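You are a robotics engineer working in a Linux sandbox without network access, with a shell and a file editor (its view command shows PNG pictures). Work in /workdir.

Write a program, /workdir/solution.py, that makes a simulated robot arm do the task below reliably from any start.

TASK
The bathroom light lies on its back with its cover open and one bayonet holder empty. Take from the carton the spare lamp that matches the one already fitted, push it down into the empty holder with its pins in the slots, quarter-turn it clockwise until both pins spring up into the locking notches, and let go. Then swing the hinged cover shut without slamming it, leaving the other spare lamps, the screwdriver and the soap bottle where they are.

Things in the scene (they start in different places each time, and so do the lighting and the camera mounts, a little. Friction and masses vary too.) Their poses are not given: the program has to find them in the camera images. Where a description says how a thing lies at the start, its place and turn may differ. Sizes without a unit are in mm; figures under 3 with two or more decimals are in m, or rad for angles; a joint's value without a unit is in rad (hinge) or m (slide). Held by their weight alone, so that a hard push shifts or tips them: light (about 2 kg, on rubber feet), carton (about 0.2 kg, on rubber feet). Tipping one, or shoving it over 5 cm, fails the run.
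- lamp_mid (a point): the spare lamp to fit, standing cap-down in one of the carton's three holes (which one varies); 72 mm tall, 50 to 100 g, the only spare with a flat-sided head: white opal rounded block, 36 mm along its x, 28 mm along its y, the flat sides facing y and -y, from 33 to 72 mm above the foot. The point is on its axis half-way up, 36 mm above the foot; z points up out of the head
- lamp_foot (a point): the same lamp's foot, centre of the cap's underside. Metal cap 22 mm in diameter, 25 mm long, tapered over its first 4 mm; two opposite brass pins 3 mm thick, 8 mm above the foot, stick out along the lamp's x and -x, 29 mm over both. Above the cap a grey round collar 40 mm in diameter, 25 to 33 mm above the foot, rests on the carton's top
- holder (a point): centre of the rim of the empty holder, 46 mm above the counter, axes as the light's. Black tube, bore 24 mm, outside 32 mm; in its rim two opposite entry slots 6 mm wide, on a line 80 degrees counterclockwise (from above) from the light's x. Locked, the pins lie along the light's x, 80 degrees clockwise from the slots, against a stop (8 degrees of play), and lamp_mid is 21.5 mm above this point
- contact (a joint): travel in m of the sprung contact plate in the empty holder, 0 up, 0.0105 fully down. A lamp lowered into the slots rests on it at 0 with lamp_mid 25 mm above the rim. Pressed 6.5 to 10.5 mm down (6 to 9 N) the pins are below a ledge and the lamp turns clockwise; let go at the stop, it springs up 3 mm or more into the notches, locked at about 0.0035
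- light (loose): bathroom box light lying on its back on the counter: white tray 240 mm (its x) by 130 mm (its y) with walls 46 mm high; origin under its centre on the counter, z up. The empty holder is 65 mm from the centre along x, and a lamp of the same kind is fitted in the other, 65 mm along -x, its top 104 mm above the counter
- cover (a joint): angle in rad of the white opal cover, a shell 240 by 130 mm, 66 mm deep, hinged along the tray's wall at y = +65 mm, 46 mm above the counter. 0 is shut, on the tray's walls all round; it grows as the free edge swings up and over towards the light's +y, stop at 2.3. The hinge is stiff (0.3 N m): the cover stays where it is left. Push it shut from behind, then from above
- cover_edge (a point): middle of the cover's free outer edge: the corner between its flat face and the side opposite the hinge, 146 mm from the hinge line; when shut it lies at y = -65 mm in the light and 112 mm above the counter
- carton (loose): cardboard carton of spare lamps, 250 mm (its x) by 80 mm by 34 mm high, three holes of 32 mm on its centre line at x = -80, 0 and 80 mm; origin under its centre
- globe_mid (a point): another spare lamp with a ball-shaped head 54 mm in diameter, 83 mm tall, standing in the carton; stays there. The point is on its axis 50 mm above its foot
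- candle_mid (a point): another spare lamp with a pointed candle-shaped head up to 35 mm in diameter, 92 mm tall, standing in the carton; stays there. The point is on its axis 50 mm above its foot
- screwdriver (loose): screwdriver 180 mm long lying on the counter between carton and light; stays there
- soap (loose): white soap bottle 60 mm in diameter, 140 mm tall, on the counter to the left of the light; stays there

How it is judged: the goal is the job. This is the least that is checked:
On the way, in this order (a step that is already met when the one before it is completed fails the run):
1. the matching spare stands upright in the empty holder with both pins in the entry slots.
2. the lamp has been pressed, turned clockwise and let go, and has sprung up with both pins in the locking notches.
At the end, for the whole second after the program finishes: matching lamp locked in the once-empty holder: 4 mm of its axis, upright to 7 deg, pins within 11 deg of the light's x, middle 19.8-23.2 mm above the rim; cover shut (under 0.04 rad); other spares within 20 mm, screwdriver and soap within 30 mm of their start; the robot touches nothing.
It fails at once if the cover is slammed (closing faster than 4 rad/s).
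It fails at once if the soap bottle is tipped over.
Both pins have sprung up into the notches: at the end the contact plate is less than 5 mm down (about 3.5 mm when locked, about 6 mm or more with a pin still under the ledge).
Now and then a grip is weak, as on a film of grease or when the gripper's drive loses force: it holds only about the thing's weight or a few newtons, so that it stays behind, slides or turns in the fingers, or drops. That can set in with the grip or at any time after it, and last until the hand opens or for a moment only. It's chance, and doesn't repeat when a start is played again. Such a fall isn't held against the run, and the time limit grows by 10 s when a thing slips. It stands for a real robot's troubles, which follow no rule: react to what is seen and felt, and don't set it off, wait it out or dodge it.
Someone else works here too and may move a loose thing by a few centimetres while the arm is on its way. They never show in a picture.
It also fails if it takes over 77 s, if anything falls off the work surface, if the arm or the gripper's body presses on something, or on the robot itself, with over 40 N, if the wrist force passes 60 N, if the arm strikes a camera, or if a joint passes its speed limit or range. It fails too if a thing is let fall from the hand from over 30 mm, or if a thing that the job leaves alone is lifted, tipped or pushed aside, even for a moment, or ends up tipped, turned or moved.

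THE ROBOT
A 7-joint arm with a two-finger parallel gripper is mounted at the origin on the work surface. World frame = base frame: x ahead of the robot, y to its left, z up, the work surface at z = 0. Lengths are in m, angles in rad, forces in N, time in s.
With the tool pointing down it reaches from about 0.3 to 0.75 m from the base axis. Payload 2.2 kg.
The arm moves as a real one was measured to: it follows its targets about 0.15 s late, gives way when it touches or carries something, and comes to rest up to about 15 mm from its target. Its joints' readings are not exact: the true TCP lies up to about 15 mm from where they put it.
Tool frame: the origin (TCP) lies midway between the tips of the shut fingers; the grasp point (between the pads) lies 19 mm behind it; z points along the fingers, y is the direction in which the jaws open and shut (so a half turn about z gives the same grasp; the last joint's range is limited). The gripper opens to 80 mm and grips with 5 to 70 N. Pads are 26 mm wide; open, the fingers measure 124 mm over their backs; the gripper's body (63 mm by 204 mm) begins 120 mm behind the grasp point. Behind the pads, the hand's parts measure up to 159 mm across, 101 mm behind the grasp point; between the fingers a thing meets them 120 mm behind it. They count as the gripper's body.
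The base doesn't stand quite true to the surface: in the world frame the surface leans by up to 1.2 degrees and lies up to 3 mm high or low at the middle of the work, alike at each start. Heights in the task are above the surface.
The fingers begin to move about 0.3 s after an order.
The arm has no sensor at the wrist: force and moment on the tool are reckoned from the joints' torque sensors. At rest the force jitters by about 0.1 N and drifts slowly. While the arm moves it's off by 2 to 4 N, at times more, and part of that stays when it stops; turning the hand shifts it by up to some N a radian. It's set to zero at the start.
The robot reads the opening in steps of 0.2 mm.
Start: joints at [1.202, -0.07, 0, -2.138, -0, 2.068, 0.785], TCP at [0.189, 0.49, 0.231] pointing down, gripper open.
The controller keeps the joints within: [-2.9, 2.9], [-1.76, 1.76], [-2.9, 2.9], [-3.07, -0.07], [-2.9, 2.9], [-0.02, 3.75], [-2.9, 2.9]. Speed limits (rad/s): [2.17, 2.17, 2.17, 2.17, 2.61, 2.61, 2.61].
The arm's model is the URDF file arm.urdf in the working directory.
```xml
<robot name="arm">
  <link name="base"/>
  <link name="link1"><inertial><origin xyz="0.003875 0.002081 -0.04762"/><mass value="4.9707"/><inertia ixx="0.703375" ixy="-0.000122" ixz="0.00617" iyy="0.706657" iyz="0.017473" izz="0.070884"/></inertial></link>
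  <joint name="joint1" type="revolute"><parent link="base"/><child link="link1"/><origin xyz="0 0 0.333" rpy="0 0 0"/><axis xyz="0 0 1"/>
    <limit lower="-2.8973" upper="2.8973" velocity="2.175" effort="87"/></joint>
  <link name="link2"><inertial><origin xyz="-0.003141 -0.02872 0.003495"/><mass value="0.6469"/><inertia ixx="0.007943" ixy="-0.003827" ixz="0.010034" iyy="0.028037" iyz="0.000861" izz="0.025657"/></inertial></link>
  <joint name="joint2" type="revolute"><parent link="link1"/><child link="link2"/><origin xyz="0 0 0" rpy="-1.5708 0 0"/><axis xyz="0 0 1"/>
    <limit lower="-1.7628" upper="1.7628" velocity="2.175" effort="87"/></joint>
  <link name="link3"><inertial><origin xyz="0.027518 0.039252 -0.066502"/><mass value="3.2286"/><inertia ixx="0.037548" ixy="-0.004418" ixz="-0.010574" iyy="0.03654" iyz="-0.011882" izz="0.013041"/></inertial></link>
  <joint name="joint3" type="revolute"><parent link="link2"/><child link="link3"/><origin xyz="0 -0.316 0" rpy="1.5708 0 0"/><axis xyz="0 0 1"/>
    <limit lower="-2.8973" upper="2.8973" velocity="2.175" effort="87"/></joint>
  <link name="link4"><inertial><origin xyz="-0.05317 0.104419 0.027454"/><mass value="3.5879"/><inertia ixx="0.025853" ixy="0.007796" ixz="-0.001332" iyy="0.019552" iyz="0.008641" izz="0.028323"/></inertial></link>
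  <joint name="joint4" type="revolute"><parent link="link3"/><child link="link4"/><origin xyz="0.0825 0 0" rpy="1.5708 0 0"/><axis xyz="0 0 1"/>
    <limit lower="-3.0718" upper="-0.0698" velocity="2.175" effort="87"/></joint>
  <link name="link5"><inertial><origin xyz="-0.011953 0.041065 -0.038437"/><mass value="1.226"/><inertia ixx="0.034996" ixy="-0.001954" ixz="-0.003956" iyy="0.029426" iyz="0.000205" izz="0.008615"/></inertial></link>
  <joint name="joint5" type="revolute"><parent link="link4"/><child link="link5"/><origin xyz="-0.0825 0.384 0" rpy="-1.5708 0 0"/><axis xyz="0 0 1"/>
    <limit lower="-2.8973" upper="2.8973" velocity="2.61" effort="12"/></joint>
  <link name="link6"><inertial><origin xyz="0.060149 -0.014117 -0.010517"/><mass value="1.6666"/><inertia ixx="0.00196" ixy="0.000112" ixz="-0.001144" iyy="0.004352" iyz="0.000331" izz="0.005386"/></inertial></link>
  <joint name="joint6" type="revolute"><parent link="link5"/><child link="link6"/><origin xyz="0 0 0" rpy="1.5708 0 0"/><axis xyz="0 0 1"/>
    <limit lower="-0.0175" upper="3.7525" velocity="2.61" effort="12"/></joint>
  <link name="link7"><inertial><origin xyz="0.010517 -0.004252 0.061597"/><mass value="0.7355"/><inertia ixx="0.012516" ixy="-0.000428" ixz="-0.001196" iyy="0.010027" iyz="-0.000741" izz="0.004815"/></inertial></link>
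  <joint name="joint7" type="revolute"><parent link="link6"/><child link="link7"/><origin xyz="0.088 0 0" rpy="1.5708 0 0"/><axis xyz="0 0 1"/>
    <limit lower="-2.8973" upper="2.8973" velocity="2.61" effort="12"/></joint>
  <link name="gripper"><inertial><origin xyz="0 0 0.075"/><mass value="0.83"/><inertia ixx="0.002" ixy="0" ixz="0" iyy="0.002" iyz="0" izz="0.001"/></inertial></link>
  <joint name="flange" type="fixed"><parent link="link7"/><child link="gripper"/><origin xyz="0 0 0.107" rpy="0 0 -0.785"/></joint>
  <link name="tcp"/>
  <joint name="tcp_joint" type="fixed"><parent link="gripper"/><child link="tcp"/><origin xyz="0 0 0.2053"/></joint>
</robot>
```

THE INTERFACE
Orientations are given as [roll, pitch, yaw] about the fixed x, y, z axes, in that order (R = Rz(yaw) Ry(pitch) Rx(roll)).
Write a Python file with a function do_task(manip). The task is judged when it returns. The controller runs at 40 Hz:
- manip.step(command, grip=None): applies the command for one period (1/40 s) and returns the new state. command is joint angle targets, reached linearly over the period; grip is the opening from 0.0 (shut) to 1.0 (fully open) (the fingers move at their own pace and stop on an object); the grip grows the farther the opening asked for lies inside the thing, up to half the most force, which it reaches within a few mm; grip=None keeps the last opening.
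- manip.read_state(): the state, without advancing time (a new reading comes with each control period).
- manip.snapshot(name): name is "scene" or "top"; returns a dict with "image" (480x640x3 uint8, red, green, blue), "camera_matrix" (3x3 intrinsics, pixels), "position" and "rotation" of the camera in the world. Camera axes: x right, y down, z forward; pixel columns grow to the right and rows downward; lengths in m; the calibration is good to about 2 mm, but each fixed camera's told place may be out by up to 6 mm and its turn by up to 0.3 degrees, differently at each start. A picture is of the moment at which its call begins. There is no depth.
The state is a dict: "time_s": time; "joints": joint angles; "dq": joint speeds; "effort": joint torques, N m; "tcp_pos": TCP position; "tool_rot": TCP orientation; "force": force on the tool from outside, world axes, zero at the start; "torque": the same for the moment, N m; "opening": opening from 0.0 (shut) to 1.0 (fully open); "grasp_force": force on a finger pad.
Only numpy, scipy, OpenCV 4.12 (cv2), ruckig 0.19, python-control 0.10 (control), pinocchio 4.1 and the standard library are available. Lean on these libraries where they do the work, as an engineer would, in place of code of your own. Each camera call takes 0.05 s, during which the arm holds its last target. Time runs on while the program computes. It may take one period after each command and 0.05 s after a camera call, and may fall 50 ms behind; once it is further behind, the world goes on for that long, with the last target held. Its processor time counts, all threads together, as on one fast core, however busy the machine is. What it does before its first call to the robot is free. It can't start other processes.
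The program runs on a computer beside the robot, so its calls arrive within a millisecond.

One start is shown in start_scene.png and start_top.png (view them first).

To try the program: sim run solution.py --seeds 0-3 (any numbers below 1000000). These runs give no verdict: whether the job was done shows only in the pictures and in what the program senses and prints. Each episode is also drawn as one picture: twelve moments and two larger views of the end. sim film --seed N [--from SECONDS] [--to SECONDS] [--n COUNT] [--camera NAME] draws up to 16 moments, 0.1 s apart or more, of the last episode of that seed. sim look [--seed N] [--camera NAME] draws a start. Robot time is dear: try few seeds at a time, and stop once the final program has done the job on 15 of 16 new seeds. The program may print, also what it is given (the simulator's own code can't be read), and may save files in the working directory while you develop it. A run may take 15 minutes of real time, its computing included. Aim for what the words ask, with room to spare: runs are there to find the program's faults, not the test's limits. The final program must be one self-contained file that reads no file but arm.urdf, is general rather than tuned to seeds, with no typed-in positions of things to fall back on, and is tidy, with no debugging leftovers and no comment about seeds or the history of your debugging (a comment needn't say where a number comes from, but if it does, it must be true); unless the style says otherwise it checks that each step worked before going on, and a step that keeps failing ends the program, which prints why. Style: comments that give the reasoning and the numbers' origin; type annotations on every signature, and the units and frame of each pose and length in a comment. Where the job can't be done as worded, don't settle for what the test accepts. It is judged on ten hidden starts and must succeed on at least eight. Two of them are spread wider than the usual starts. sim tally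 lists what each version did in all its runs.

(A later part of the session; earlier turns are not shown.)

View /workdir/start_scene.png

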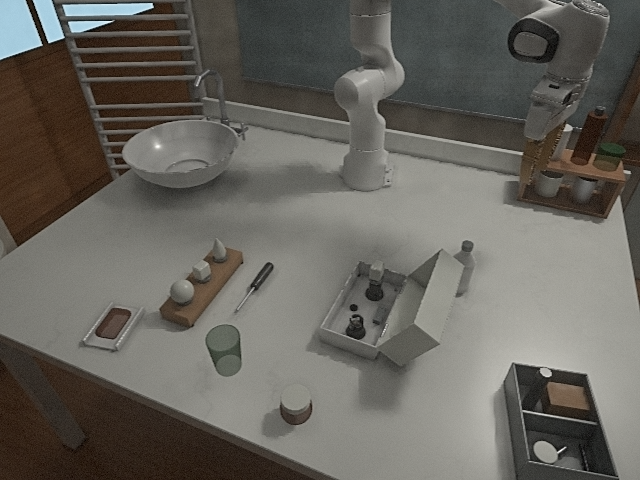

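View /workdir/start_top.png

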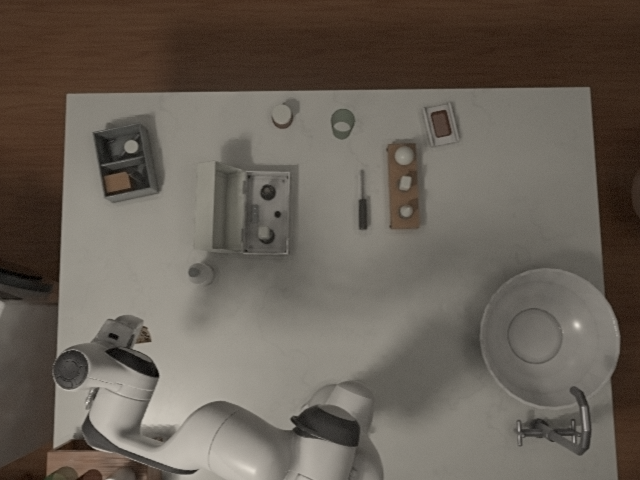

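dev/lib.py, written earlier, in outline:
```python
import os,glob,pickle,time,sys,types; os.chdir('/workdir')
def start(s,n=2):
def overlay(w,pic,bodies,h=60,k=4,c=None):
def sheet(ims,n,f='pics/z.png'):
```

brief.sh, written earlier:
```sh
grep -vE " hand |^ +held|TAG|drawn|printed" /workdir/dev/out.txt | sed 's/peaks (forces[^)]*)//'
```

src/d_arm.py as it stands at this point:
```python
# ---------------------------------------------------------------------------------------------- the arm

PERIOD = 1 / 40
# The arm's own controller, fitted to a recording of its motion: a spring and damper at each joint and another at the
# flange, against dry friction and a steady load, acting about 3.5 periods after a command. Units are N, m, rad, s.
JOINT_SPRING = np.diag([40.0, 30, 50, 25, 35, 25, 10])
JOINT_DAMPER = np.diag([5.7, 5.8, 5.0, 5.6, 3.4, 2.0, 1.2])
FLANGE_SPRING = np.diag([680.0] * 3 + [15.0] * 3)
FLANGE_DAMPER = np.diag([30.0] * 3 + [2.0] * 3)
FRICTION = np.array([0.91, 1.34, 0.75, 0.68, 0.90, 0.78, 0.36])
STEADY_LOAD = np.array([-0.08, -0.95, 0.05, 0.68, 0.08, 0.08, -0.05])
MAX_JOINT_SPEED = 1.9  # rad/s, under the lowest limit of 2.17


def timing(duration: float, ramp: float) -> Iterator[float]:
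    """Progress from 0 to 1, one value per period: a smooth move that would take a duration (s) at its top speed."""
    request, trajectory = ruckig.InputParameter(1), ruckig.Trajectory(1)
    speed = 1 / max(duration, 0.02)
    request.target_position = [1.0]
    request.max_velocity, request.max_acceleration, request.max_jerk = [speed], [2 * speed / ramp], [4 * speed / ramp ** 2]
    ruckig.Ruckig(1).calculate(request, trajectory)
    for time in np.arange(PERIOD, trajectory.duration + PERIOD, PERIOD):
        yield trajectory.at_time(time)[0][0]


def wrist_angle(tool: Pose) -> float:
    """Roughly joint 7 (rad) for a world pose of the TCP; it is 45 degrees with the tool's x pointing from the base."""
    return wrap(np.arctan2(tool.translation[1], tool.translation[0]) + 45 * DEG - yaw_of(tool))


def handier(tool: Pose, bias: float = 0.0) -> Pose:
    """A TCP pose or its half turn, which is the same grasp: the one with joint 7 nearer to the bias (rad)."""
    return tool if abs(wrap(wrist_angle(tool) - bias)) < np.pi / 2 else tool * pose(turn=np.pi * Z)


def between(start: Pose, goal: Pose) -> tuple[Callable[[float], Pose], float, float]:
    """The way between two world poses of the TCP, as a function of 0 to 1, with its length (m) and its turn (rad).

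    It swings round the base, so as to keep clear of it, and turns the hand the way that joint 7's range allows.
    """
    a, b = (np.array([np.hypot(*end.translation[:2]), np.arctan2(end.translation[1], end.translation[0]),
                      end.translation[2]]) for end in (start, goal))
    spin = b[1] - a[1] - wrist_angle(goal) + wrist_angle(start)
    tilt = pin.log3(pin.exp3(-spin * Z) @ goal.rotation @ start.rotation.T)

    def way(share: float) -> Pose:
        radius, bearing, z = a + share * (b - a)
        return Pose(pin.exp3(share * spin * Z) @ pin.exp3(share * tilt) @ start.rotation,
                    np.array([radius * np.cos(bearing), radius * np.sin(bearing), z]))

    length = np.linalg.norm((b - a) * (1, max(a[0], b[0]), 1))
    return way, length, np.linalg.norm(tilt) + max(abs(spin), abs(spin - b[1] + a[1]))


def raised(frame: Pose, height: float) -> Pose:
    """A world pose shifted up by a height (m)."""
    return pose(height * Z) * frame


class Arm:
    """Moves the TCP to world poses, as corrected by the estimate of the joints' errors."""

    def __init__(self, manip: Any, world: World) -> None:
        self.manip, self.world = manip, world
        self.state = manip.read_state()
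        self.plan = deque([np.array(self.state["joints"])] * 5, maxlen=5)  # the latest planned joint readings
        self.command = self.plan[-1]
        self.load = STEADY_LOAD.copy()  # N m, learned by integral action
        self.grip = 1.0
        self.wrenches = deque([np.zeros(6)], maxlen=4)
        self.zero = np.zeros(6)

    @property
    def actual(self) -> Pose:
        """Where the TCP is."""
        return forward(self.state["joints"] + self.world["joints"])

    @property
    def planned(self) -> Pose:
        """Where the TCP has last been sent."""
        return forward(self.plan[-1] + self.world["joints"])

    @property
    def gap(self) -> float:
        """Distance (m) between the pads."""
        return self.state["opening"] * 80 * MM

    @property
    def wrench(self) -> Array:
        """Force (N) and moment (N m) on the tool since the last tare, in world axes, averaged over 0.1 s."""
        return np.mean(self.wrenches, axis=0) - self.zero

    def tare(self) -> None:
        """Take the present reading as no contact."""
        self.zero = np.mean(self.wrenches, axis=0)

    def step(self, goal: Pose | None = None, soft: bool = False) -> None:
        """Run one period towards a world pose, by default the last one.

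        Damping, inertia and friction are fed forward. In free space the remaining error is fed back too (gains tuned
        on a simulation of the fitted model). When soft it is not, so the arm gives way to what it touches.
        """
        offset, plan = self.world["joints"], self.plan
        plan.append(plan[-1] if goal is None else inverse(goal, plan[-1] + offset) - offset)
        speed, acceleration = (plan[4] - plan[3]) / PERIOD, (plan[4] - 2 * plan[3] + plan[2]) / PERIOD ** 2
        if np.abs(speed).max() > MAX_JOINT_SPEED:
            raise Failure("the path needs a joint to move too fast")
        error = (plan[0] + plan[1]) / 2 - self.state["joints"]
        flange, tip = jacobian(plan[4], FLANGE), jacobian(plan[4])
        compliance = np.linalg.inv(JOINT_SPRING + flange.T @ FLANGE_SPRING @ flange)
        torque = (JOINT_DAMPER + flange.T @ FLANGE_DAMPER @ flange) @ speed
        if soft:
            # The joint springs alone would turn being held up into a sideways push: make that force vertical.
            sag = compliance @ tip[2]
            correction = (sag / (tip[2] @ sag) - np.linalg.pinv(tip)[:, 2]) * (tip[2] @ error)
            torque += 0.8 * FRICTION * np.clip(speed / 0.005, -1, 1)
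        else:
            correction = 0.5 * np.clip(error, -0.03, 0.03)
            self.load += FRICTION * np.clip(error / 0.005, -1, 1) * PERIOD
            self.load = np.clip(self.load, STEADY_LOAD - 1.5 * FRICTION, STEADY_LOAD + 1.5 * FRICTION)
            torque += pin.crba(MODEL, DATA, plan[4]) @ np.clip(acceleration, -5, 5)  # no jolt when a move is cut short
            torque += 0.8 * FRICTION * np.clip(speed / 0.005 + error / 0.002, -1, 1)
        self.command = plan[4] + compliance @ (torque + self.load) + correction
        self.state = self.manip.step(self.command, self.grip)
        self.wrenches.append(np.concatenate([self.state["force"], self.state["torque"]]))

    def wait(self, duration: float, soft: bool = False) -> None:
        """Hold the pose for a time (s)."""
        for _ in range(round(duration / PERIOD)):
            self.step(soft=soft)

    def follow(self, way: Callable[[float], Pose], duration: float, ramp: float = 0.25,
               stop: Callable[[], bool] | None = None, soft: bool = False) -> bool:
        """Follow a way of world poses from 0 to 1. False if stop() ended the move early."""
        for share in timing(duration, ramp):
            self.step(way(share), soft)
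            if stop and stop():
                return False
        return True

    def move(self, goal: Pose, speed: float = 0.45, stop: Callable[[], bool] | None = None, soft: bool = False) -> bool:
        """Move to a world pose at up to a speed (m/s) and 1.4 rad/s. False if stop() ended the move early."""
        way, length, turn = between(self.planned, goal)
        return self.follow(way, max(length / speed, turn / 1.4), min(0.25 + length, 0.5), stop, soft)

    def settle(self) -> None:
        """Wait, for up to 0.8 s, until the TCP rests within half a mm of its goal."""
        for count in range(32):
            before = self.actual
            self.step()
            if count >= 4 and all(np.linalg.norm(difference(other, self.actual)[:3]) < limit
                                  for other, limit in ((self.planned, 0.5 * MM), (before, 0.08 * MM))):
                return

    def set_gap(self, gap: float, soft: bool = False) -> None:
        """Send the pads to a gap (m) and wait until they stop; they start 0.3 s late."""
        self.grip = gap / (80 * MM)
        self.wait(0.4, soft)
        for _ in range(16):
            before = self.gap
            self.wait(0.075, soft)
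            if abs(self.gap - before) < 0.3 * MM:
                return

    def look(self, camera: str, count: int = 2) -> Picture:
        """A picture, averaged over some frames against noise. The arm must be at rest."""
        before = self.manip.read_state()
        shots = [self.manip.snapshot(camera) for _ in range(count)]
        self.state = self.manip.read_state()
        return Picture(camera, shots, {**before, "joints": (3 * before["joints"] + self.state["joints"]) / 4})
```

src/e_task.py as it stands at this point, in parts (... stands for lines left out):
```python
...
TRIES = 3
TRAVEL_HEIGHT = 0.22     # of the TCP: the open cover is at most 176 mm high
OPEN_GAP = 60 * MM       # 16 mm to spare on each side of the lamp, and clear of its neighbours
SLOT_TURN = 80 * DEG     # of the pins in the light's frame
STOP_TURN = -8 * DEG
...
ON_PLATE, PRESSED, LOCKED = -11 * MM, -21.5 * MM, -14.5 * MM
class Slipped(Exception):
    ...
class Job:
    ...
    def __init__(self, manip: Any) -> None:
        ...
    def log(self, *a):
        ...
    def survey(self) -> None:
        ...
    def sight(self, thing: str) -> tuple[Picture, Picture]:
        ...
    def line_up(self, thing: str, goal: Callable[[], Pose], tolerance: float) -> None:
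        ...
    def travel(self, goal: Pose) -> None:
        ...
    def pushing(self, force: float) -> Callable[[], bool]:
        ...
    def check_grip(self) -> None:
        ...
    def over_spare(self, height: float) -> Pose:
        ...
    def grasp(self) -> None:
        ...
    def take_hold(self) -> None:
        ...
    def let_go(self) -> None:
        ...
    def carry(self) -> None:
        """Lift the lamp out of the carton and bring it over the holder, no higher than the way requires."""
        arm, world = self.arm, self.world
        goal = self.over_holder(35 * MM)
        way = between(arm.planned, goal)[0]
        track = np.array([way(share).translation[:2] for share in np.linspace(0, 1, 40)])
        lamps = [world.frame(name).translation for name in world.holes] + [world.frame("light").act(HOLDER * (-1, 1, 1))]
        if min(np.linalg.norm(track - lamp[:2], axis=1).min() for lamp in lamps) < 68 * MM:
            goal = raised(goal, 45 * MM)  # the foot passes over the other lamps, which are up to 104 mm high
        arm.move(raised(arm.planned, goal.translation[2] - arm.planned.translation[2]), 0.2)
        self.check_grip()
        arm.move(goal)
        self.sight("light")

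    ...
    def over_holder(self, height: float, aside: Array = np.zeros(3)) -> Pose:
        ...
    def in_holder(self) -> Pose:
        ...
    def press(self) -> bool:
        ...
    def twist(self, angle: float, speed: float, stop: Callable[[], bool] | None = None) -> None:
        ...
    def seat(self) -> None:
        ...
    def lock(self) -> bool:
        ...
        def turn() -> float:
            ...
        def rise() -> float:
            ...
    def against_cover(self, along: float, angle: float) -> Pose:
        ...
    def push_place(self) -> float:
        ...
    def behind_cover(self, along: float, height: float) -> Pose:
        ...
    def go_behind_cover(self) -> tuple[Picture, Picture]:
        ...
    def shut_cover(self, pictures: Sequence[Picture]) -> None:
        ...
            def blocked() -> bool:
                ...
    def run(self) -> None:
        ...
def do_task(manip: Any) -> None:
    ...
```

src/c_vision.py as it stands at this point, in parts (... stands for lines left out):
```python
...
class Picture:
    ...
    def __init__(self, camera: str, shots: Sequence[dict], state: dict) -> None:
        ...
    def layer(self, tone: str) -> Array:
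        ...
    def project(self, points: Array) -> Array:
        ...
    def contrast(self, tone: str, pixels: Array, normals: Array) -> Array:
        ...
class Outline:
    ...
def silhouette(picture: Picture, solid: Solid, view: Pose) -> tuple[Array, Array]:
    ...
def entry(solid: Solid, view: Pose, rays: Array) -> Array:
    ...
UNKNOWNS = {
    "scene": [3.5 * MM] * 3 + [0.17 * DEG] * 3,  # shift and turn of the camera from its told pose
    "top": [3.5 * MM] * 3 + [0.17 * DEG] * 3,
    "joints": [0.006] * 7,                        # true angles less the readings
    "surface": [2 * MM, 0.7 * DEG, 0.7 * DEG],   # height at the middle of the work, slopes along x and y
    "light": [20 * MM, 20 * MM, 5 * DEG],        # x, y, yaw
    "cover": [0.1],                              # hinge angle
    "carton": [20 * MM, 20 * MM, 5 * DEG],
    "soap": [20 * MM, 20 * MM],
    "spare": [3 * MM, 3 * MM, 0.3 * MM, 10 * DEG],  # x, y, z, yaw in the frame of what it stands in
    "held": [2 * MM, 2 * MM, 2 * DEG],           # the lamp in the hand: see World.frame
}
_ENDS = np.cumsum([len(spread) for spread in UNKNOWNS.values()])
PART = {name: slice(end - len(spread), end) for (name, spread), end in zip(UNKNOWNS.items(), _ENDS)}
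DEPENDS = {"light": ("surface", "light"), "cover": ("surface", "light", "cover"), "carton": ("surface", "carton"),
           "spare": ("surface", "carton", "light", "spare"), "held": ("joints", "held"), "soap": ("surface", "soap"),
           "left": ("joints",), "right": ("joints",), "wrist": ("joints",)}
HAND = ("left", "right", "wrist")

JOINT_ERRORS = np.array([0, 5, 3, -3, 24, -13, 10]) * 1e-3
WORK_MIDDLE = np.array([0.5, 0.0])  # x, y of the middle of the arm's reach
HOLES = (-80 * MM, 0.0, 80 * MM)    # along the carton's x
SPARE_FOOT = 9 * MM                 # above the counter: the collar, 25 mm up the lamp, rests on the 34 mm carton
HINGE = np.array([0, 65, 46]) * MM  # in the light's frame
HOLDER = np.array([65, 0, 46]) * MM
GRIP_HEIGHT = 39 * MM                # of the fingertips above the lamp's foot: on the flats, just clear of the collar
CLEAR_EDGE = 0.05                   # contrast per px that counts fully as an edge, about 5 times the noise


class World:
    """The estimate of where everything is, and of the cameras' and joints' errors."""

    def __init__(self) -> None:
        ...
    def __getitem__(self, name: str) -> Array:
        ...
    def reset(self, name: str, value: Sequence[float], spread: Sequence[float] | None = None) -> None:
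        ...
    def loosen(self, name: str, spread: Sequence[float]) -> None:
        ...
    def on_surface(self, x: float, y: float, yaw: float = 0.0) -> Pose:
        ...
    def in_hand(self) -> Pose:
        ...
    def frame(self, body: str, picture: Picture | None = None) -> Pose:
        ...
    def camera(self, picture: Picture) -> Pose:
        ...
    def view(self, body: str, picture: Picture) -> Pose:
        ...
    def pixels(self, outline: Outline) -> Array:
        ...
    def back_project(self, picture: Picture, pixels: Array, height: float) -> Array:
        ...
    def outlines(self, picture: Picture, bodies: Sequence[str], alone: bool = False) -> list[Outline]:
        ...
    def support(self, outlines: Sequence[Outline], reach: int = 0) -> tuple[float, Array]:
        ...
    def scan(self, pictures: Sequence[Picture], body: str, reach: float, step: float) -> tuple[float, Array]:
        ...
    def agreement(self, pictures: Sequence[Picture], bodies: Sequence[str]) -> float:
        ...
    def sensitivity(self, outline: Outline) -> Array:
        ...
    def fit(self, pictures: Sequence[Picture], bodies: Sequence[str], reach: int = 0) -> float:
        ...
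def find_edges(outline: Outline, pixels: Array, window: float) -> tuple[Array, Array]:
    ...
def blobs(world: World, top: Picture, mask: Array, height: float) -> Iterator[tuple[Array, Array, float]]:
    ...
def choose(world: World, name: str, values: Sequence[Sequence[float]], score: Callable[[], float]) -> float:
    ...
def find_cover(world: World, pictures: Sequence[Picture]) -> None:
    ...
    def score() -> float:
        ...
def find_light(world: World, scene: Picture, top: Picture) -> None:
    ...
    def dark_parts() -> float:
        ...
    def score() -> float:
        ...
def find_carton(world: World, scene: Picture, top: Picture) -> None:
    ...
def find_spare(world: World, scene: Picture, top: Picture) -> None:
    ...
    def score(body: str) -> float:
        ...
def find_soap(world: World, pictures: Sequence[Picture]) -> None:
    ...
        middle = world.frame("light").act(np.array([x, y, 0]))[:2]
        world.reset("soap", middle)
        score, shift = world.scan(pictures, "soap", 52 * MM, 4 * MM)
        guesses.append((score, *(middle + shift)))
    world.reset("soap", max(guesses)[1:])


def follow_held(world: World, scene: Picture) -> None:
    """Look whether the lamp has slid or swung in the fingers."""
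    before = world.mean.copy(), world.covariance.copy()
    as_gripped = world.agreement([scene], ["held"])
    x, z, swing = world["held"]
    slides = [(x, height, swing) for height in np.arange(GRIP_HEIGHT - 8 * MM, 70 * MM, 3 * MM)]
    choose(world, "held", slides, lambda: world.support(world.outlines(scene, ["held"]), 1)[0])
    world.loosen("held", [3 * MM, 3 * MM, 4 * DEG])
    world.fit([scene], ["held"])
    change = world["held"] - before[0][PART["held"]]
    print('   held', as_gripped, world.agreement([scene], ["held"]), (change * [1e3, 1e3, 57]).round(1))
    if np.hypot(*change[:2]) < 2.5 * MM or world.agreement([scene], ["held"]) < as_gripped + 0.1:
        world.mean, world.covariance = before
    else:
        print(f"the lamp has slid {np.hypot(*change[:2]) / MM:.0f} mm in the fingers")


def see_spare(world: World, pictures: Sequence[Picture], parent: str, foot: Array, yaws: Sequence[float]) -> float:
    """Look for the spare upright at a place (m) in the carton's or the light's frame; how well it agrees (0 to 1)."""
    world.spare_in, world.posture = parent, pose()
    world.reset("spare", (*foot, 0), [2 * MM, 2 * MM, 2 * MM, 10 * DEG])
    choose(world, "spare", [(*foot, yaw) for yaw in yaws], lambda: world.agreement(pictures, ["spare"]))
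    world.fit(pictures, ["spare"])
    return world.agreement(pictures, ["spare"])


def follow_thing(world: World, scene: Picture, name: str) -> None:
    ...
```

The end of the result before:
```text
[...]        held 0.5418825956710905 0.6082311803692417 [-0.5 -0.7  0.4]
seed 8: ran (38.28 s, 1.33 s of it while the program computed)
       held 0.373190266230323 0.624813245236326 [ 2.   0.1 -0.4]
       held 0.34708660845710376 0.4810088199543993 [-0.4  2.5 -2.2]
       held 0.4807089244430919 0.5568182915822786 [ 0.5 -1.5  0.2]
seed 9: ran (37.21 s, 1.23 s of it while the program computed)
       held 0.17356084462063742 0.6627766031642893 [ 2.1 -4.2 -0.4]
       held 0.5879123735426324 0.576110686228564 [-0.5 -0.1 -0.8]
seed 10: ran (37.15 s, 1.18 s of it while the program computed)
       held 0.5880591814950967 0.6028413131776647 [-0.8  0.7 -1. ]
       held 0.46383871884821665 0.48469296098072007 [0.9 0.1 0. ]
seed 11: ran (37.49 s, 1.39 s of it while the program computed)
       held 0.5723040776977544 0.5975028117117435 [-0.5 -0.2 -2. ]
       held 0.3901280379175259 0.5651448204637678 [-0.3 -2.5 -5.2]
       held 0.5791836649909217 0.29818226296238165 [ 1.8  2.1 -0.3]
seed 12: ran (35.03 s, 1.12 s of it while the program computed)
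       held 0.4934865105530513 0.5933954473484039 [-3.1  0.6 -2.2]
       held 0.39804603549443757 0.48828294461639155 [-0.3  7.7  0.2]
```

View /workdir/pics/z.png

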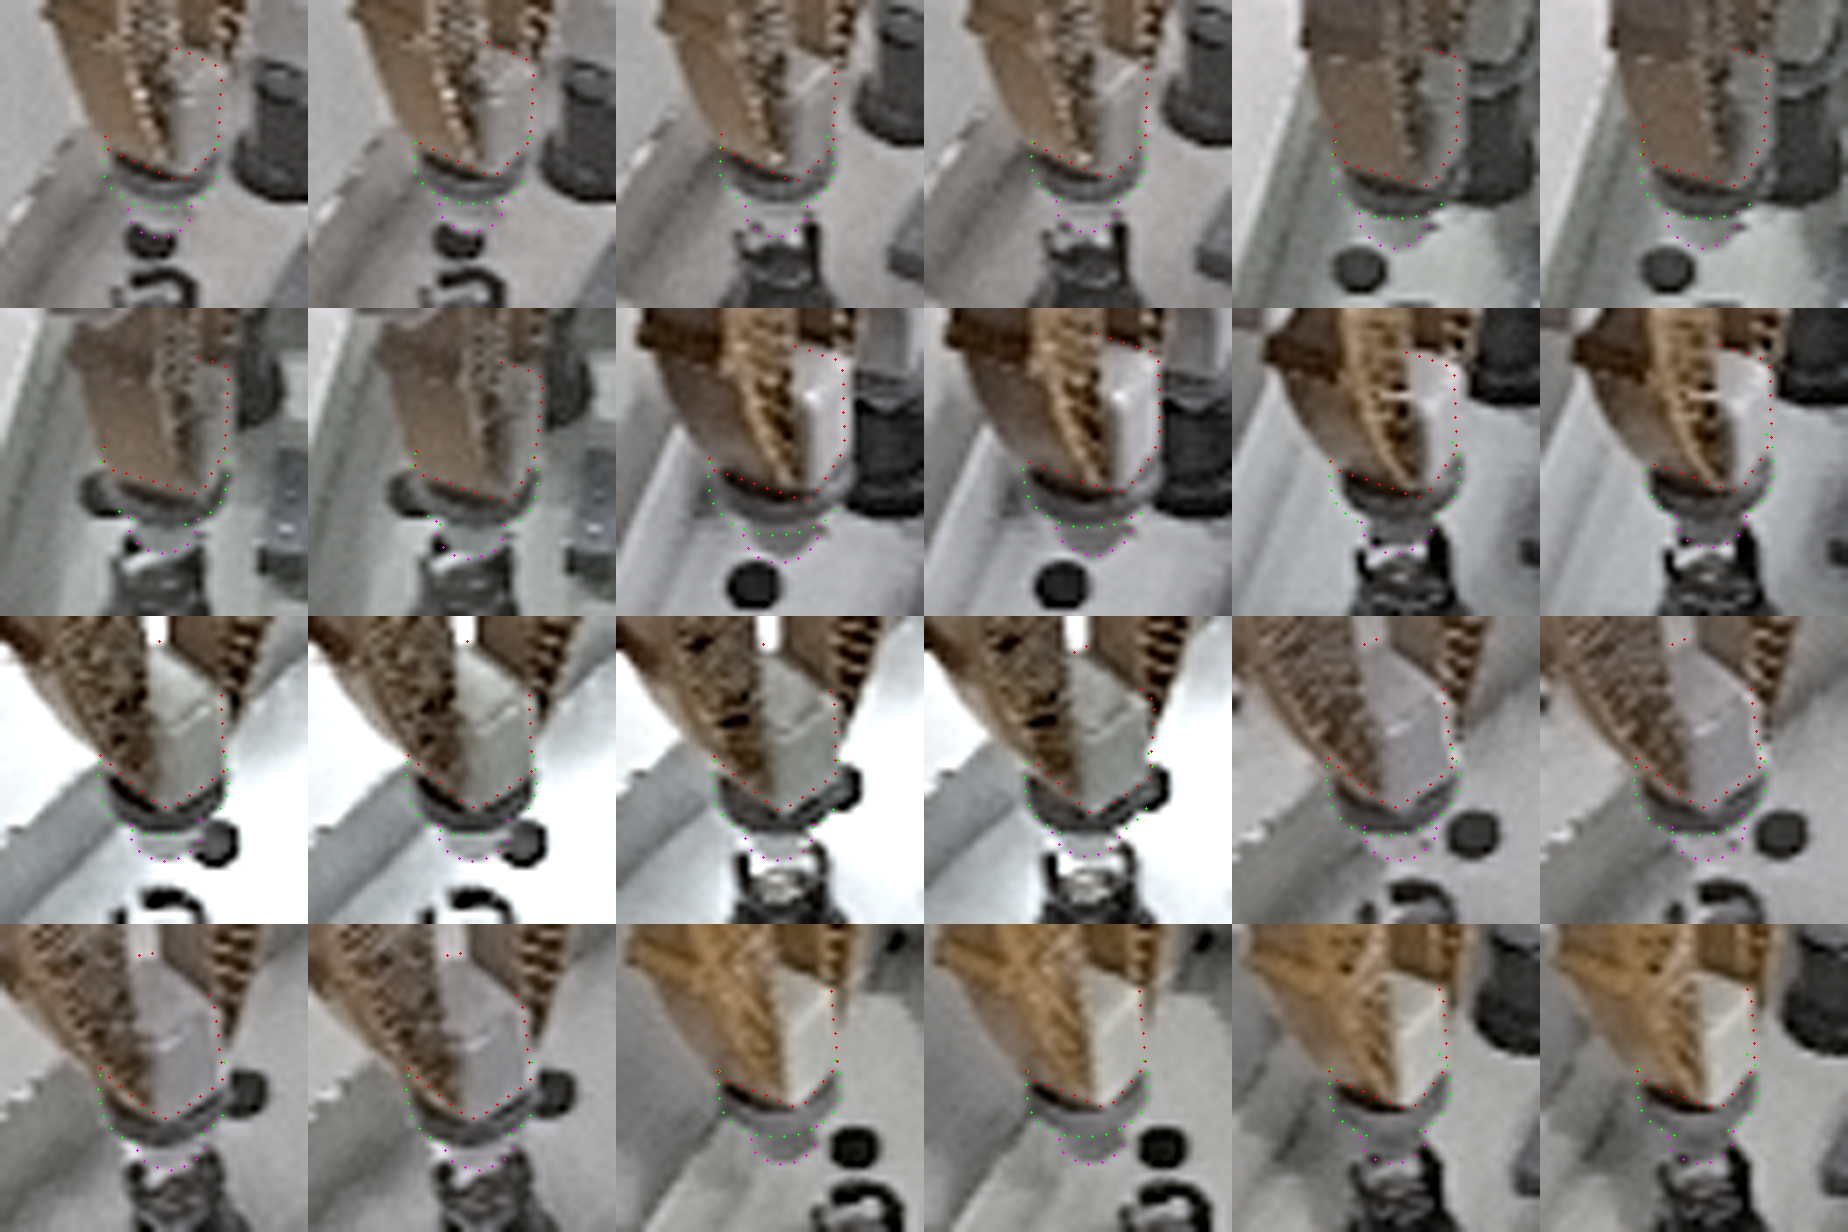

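```bash
cd /workdir; python3 - <<'E'
s=open('src/d_arm.py').read()
a=s.index("def wrist_angle"); b=s.index("def raised")
s=s[:a]+'''def coordinates(tool: Pose) -> Array:
    """A world pose of the TCP as radius (m), bearing (rad), height (m), the tilt from pointing down as a horizontal
    rotation vector (x, y, rad), and the hand's turn (rad), which is about the angle of joint 7."""
    x, y, z = tool.translation
    axis = np.cross(-Z, tool.rotation[:, 2])
    tilt = axis / np.sinc(np.arccos(np.clip(-tool.rotation[2, 2], -1, 1)) / np.pi)
    bearing = np.arctan2(y, x)
    return np.array([np.hypot(x, y), bearing, z, *tilt[:2], wrap(bearing + 45 * DEG - yaw_of(pose(turn=-tilt) * tool))])


def handier(tool: Pose, turn: float = 0.0) -> Pose:
    """A TCP pose or its half turn, which is the same grasp: the one with joint 7 nearer to a turn (rad)."""
    return tool if abs(wrap(coordinates(tool)[5] - turn)) < np.pi / 2 else tool * pose(turn=np.pi * Z)


def between(start: Pose, goal: Pose) -> Way:
    """The way between two poses of the TCP. It swings round the base and keeps joint 7 within its range."""
    first, last = coordinates(start), coordinates(goal)

    def way(share: float) -> Pose:
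        radius, bearing, z, tilt_x, tilt_y, turn = first + share * (last - first)
        return (pose((radius * np.cos(bearing), radius * np.sin(bearing), z), (tilt_x, tilt_y, 0))
                * pose(turn=(bearing + 45 * DEG - turn) * Z) * FLIP)

    return way


def joint_path(way: Way, joints: Array) -> Array:
    """Joint angles (rad) at 16 evenly spaced points of a way, starting near the given ones."""
    path = np.array([joints := inverse(way(share), joints) for share in np.linspace(0, 1, 16)])
    if np.any(path < MODEL.lowerPositionLimit + JOINT_MARGIN) or np.any(path > MODEL.upperPositionLimit - JOINT_MARGIN):
        raise Failure(f"the way to {way(1.0).translation.round(3)} leads too near a joint's limit")
    return path


'''+s[b:]
s=s.replace("MAX_JOINT_SPEED = 1.9  # rad/s, under the lowest limit of 2.17","JOINT_SPEED = 1.4   # rad/s, two thirds of the lowest limit\nJOINT_MARGIN = 0.07  # rad\n\nWay = Callable[[float], Pose]  # world poses of the TCP, from 0 to 1")
s=s.replace('''        if np.abs(speed).max() > MAX_JOINT_SPEED:
            raise Failure("the path needs a joint to move too fast")
''','')
a=s.index("    def follow("); b=s.index("    def settle")
s=s[:a]+'''    def follow(self, way: Way, duration: float, ramp: float = 0.25, stop: Callable[[], bool] | None = None,
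               soft: bool = False) -> bool:
        """Follow a way in a duration plus a ramp (s), or slower if a joint needs it. False if stop() cut it short."""
        path = joint_path(way, self.plan[-1] + self.world["joints"])
        duration = max(duration, np.abs(np.diff(path, axis=0)).max() * (len(path) - 1) / JOINT_SPEED)
        for share in timing(duration, ramp):
            self.step(way(share), soft)
            if stop and stop():
                return False
        return True

    def move(self, goal: Pose, speed: float = 0.5, stop: Callable[[], bool] | None = None, soft: bool = False) -> bool:
        """Move to a world pose at up to about a speed (m/s). False if stop() cut the move short."""
        length = np.linalg.norm(goal.translation - self.planned.translation)
        return self.follow(between(self.planned, goal), length / speed, min(0.25 + length, 0.5), stop, soft)

'''+s[b:]
open('src/d_arm.py','w').write(s)
s=open('src/e_task.py').read()
s=s.replace("between(arm.planned, goal)[0]","between(arm.planned, goal)")
open('src/e_task.py','w').write(s)
s=open('src/c_vision.py').read()
a=s.index("def follow_held"); b=s.index("def see_spare")
s=s[:a]+'''def follow_held(world: World, scene: Picture) -> None:
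    """Look whether the lamp has slid or swung in the fingers.

    The fingers hide most of it, so this is out by up to 4 mm (measured); the grasp is known better than that, and
    only a larger change that fits the picture clearly better is believed.
    """
    before = world.mean.copy(), world.covariance.copy()
    as_gripped = world.agreement([scene], ["held"])
    x, _, swing = world["held"]
    slides = [(x, height, swing) for height in np.arange(COLLAR_TOP, 70 * MM, 3 * MM)]
    choose(world, "held", slides, lambda: world.support(world.outlines(scene, ["held"]), 1)[0])
    world.loosen("held", [2 * MM, 3 * MM, 2 * DEG])
    world.fit([scene], ["held"])
    change = np.hypot(*(world["held"] - before[0][PART["held"]])[:2])
    print('   held', as_gripped, world.agreement([scene], ["held"]), ((world["held"] - before[0][PART["held"]]) * [1e3, 1e3, 57]).round(1))
    if change < 5 * MM or world.agreement([scene], ["held"]) < as_gripped + 0.15:
        world.mean, world.covariance = before
    else:
        print(f"the lamp has slid {change / MM:.0f} mm in the fingers")


'''+s[b:]
s=s.replace("GRIP_HEIGHT = 39","COLLAR_TOP = 33 * MM                 # above the lamp's foot\nGRIP_HEIGHT = 39")
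open('src/c_vision.py','w').write(s)
E
cat > dev/drop.py <<'E'

# ---- dev only: open the hand once during the carry, to test the recovery
_carry=Job.carry; _n=[0]
def _c(self):
    if _n[0]: return _carry(self)
    _n[0]=1; arm=self.arm; st=Arm.step; p0=arm.planned.translation[:2].copy(); D=np.linalg.norm(self.over_holder(0).translation[:2]-p0); k=[0]
    frac=FRAC if FRAC is not None else np.random.default_rng().uniform(0.01,.45); print('DROP at',frac)
    def s(self,*a,**kw):
        if k[0] or np.linalg.norm(self.planned.translation[:2]-p0)>frac*D:
            k[0]+=1
            if k[0]==1: self.grip=.40
            if k[0]==10: self.grip=0.; Arm.step=st
        st(self,*a,**kw)
    Arm.step=s; _carry(self)
Job.carry=_c
E
cat > dev/gd.sh <<'E'
#!/bin/bash
cd /workdir; (cat src/*.py dev/rec.py dev/drop.py; echo "FRAC=$2") > dev/trydrop.py; sim run dev/trydrop.py --seeds $1 > dev/out.txt 2>&1
awk '/^seed [0-9]+:/{s=$2; sub(":","",s)} /TAG/{system("mv data/r_"$2".pkl data/rund"s".pkl")}' dev/out.txt; sh dev/brief.sh
E
chmod +x dev/gd.sh; dev/gd.sh 5-6 0.08
```

```text
seed 5: ran (17.57 s, 0.67 s of it while the program computed)
  : {'wrist_N': 4.08, 'joint_speed': 0.56}
    8.6 gap 25.97 [-2.15  1.07 -1.19  0.11  0.68  0.42]
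    DROP at 0.08
    12.2 slipped 0.0 [0.71 0.06 0.16]
    12.9 in carton? 0.44 [-0.32 -0.16  8.89 76.4 ]
    stopped: lost
    GRIP 8.5:35N/26.2 10.3:0N/28.3
seed 6: ran (16.4 s, 0.62 s of it while the program computed)
  : {'wrist_N': 4.24, 'joint_speed': 0.48}
    8.8 gap 25.97 [-0.56 -1.27  0.97 -0.36  0.17 -0.02]
    DROP at 0.08
    11.3 slipped 0.0 [0.49 0.1  0.12]
    12.0 in carton? 0.13 [ 80.42  -0.39   8.89 -57.16]
    stopped: lost
    GRIP 8.7:35N/26.0 10.1:0N/28.3
2 run
```

```bash
cd /workdir; dev/gd.sh 7-10 0.3; cat > dev/t7.py <<'E'
from lib import *
ims=[]
for s in sys.argv[1:]:
    _,P=run('d'+s)
    for k in (0,1):
        a,b=P[k][0],P[k-2][0]; c=(slice(110,370),slice(90,410)) if k==0 else (slice(100,360),slice(220,540))
        ims+=[cv2.resize(np.clip(x[c],0,255).astype(np.uint8),None,fx=1.5,fy=1.5,interpolation=cv2.INTER_CUBIC) for x in (b.image*170,128+(b.image-a.image)*300)]
sheet(ims,4)
E
python3 dev/t7.py 5 6 7 8 9 10
```

View /workdir/pics/z.png

```text
seed 7: ran (16.77 s, 0.78 s of it while the program computed)
  : {'wrist_N': 4.21, 'joint_speed': 0.56}
    8.8 gap 25.97 [ 0.39  0.19  0.7   0.04 -0.06 -0.01]
    DROP at 0.3
    11.6 slipped 0.0 [0.63 0.14 0.12]
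    12.3 in carton? 0.23 [ 3.38  0.92  6.53 -0.96]
    stopped: lost
    GRIP 8.7:35N/26.0 10.3:0N/28.3
seed 8: ran (17.3 s, 0.65 s of it while the program computed)
  : {'wrist_N': 4.27, 'joint_speed': 0.51}; upsets: ['light was moved 16 mm at 10.8 s']
    9.0 gap 26.36 [-1.7   1.57  2.1   0.17  0.07  0.04]
    DROP at 0.3
    the light has moved by 16 mm
    12.2 slipped 0.0 [0.6  0.14 0.12]
    12.9 in carton? 0.18 [-0.26 -0.21  7.13 48.9 ]
    stopped: lost
    GRIP 8.9:35N/26.4 10.6:0N/30.0
seed 9: ran (17.15 s, 0.7 s of it while the program computed)
  : {'wrist_N': 4.22, 'joint_speed': 0.56}; upsets: ['light was moved 22 mm at 10.8 s']
    8.7 gap 26.16 [-1.83  0.41  0.63  0.05 -0.01  0.14]
    DROP at 0.3
    the light has moved by 22 mm
    11.8 slipped 0.0 [0.7  0.1  0.17]
    12.6 in carton? 0.09 [-80.42   1.32   7.92 -57.21]
    stopped: lost
    GRIP 8.6:35N/26.2 10.6:0N/28.5
seed 10: ran (23.22 s, 0.8 s of it while the program computed)
  : {'wrist_N': 4.26, 'joint_speed': 0.44}
    9.1 gap 25.97 [-1.38 -0.16  1.2  -0.11  0.08 -0.12]
    DROP at 0.3
    9.8 slipped 0.0 [ 0.56 -0.41  0.12]
    10.4 in carton? 0.68 [ 0.92 -0.8   9.46 -4.05]
    14.6 gap 26.16 [-0.4  -0.08 -0.07 -0.   -0.05 -0.04]
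    17.7 slipped 0.0 [0.7  0.05 0.12]
    18.4 in carton? 0.11 [ 1.19  1.38  6.81 56.51]
    stopped: lost
    GRIP 9.0:35N/26.0 9.2:8N/27.5 9.5:0N/18.4 14.5:35N/26.2 16.2:0N/29.8
4 run
```

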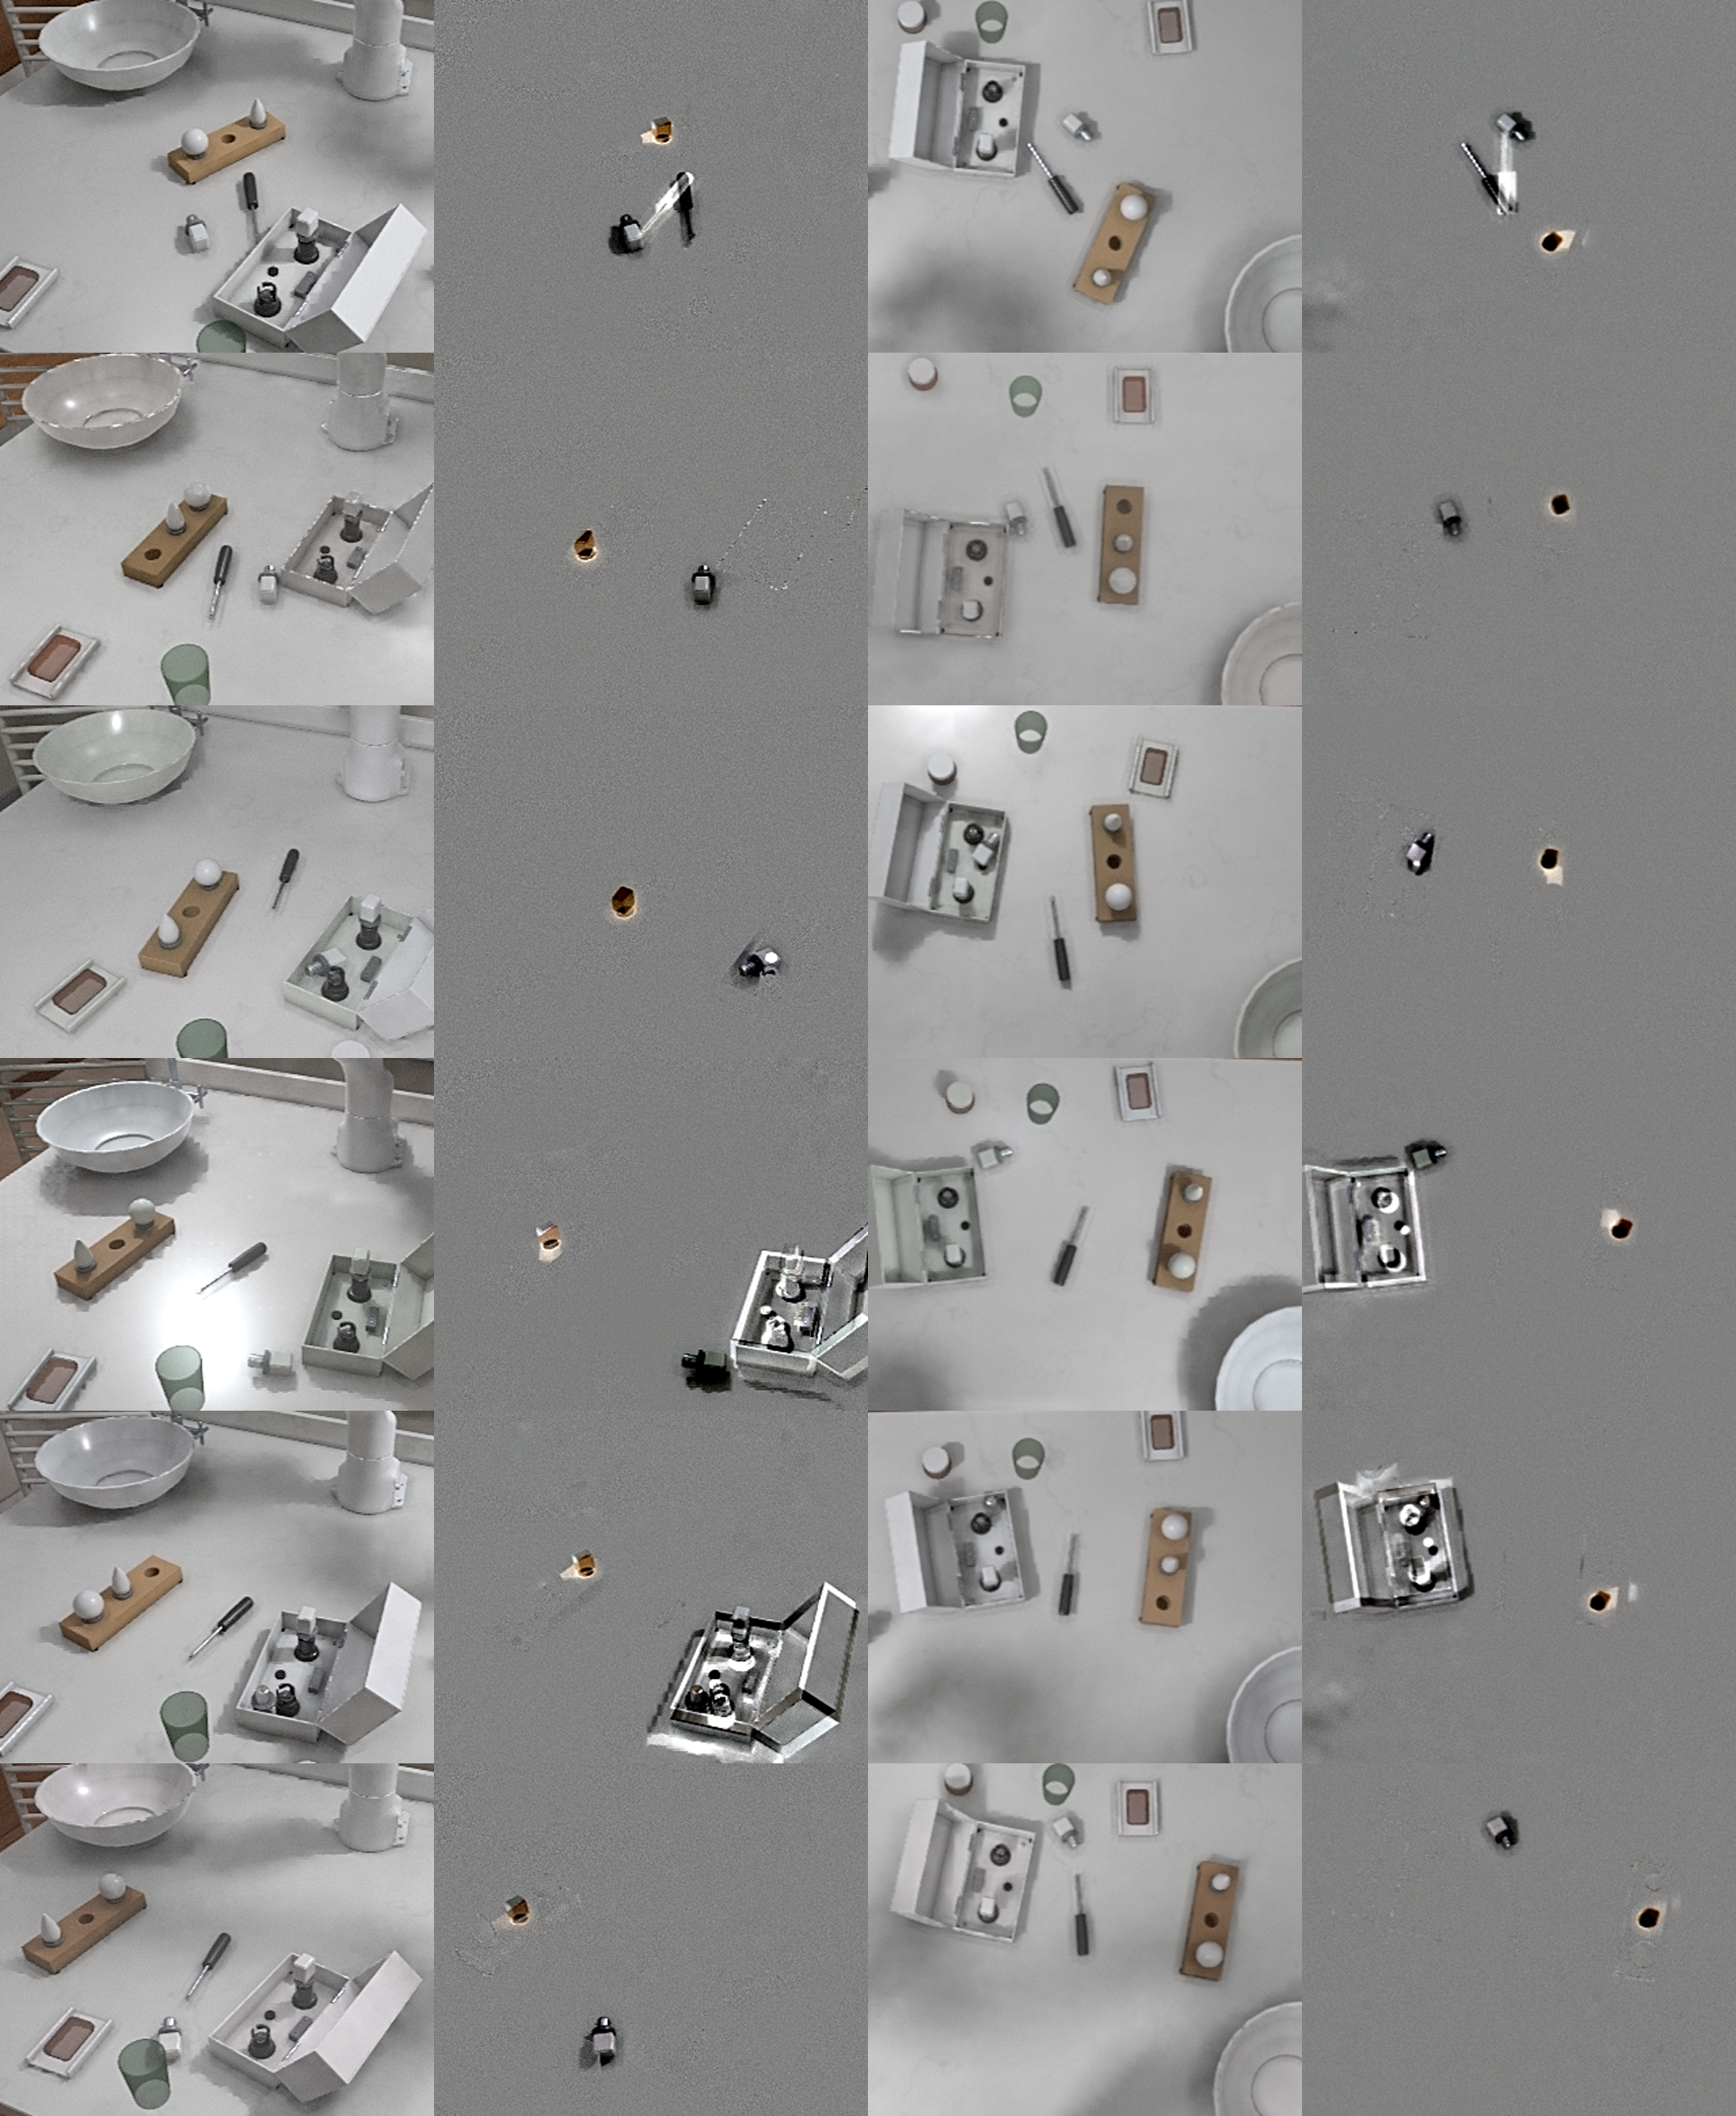

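```bash
cd /workdir; cat > dev/t8.py <<'E'
from lib import *
J=[];Su=[]
for s in (2,3,4,6,7,8,9,10,11,12):
    st,P=run(s); w=World(); w.mean=st[-1][3]; J.append(w['joints']*1e3); Su.append(w['surface']*[1e3,57.3,57.3])
print(np.mean(J,0),np.std(J,0),np.mean(Su,0),np.std(Su,0))
E
python3 dev/t8.py; cat src/c_vision.py | sed -n '75,135p'
```

```text
[  1.1    8.77   1.61  -1.48  26.47 -11.75  12.03] [1.82 2.03 1.62 2.48 2.66 1.77 2.7 ] [-0.97  0.41  0.31] [0.98 0.14 0.09]

# What World estimates, with the standard deviation before any picture: about half of the stated bounds for the
# cameras, the joints and the surface; loose for the things, which get a first guess from a search.
UNKNOWNS = {
    "scene": [3.5 * MM] * 3 + [0.17 * DEG] * 3,  # shift and turn of the camera from its told pose
    "top": [3.5 * MM] * 3 + [0.17 * DEG] * 3,
    "joints": [0.006] * 7,                        # true angles less the readings
    "surface": [2 * MM, 0.7 * DEG, 0.7 * DEG],   # height at the middle of the work, slopes along x and y
    "light": [20 * MM, 20 * MM, 5 * DEG],        # x, y, yaw
    "cover": [0.1],                              # hinge angle
    "carton": [20 * MM, 20 * MM, 5 * DEG],
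    "soap": [20 * MM, 20 * MM],
    "spare": [3 * MM, 3 * MM, 0.3 * MM, 10 * DEG],  # x, y, z, yaw in the frame of what it stands in
    "held": [2 * MM, 2 * MM, 2 * DEG],           # the lamp in the hand: see World.frame
}
_ENDS = np.cumsum([len(spread) for spread in UNKNOWNS.values()])
PART = {name: slice(end - len(spread), end) for (name, spread), end in zip(UNKNOWNS.items(), _ENDS)}
DEPENDS = {"light": ("surface", "light"), "cover": ("surface", "light", "cover"), "carton": ("surface", "carton"),
           "spare": ("surface", "carton", "light", "spare"), "held": ("joints", "held"), "soap": ("surface", "soap"),
           "left": ("joints",), "right": ("joints",), "wrist": ("joints",)}
HAND = ("left", "right", "wrist")

JOINT_ERRORS = np.array([0, 5, 3, -3, 24, -13, 10]) * 1e-3
WORK_MIDDLE = np.array([0.5, 0.0])  # x, y of the middle of the arm's reach
HOLES = (-80 * MM, 0.0, 80 * MM)    # along the carton's x
SPARE_FOOT = 9 * MM                 # above the counter: the collar, 25 mm up the lamp, rests on the 34 mm carton
HINGE = np.array([0, 65, 46]) * MM  # in the light's frame
HOLDER = np.array([65, 0, 46]) * MM
COLLAR_TOP = 33 * MM                 # above the lamp's foot
GRIP_HEIGHT = 39 * MM                # of the fingertips above the lamp's foot: on the flats, just clear of the collar
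CLEAR_EDGE = 0.05                   # contrast per px that counts fully as an edge, about 5 times the noise


class World:
    """The estimate of where everything is, and of the cameras' and joints' errors."""

    def __init__(self) -> None:
        self.mean = np.zeros(_ENDS[-1])
        self.covariance = np.diag(np.concatenate(list(UNKNOWNS.values())) ** 2)
        self["joints"][:] = JOINT_ERRORS
        self.bodies = {"left", "right", "hand", "wrist"}  # those that have been found
        self.spare_in = "carton"                          # or "light", or "counter" after a fall
        self.posture = pose()                             # how the spare's foot is set on its x, y, z and yaw
        self.holes: dict[str, float] = {}                 # x (m) in the carton's frame of the other two spares

    def __getitem__(self, name: str) -> Array:
        return self.mean[PART[name]]

    def reset(self, name: str, value: Sequence[float], spread: Sequence[float] | None = None) -> None:
        """Start one part of the estimate afresh."""
        part = PART[name]
        self.mean[part] = value
        self.covariance[part] = self.covariance[:, part] = 0
        self.covariance[part, part] = np.diag(np.square(UNKNOWNS[name] if spread is None else spread))

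    def loosen(self, name: str, spread: Sequence[float]) -> None:
        """Allow for a change of this size since the last picture."""
        self.covariance[PART[name], PART[name]] += np.diag(np.square(spread))

    def on_surface(self, x: float, y: float, yaw: float = 0.0) -> Pose:
        """World pose of a thing that stands on the counter."""
```

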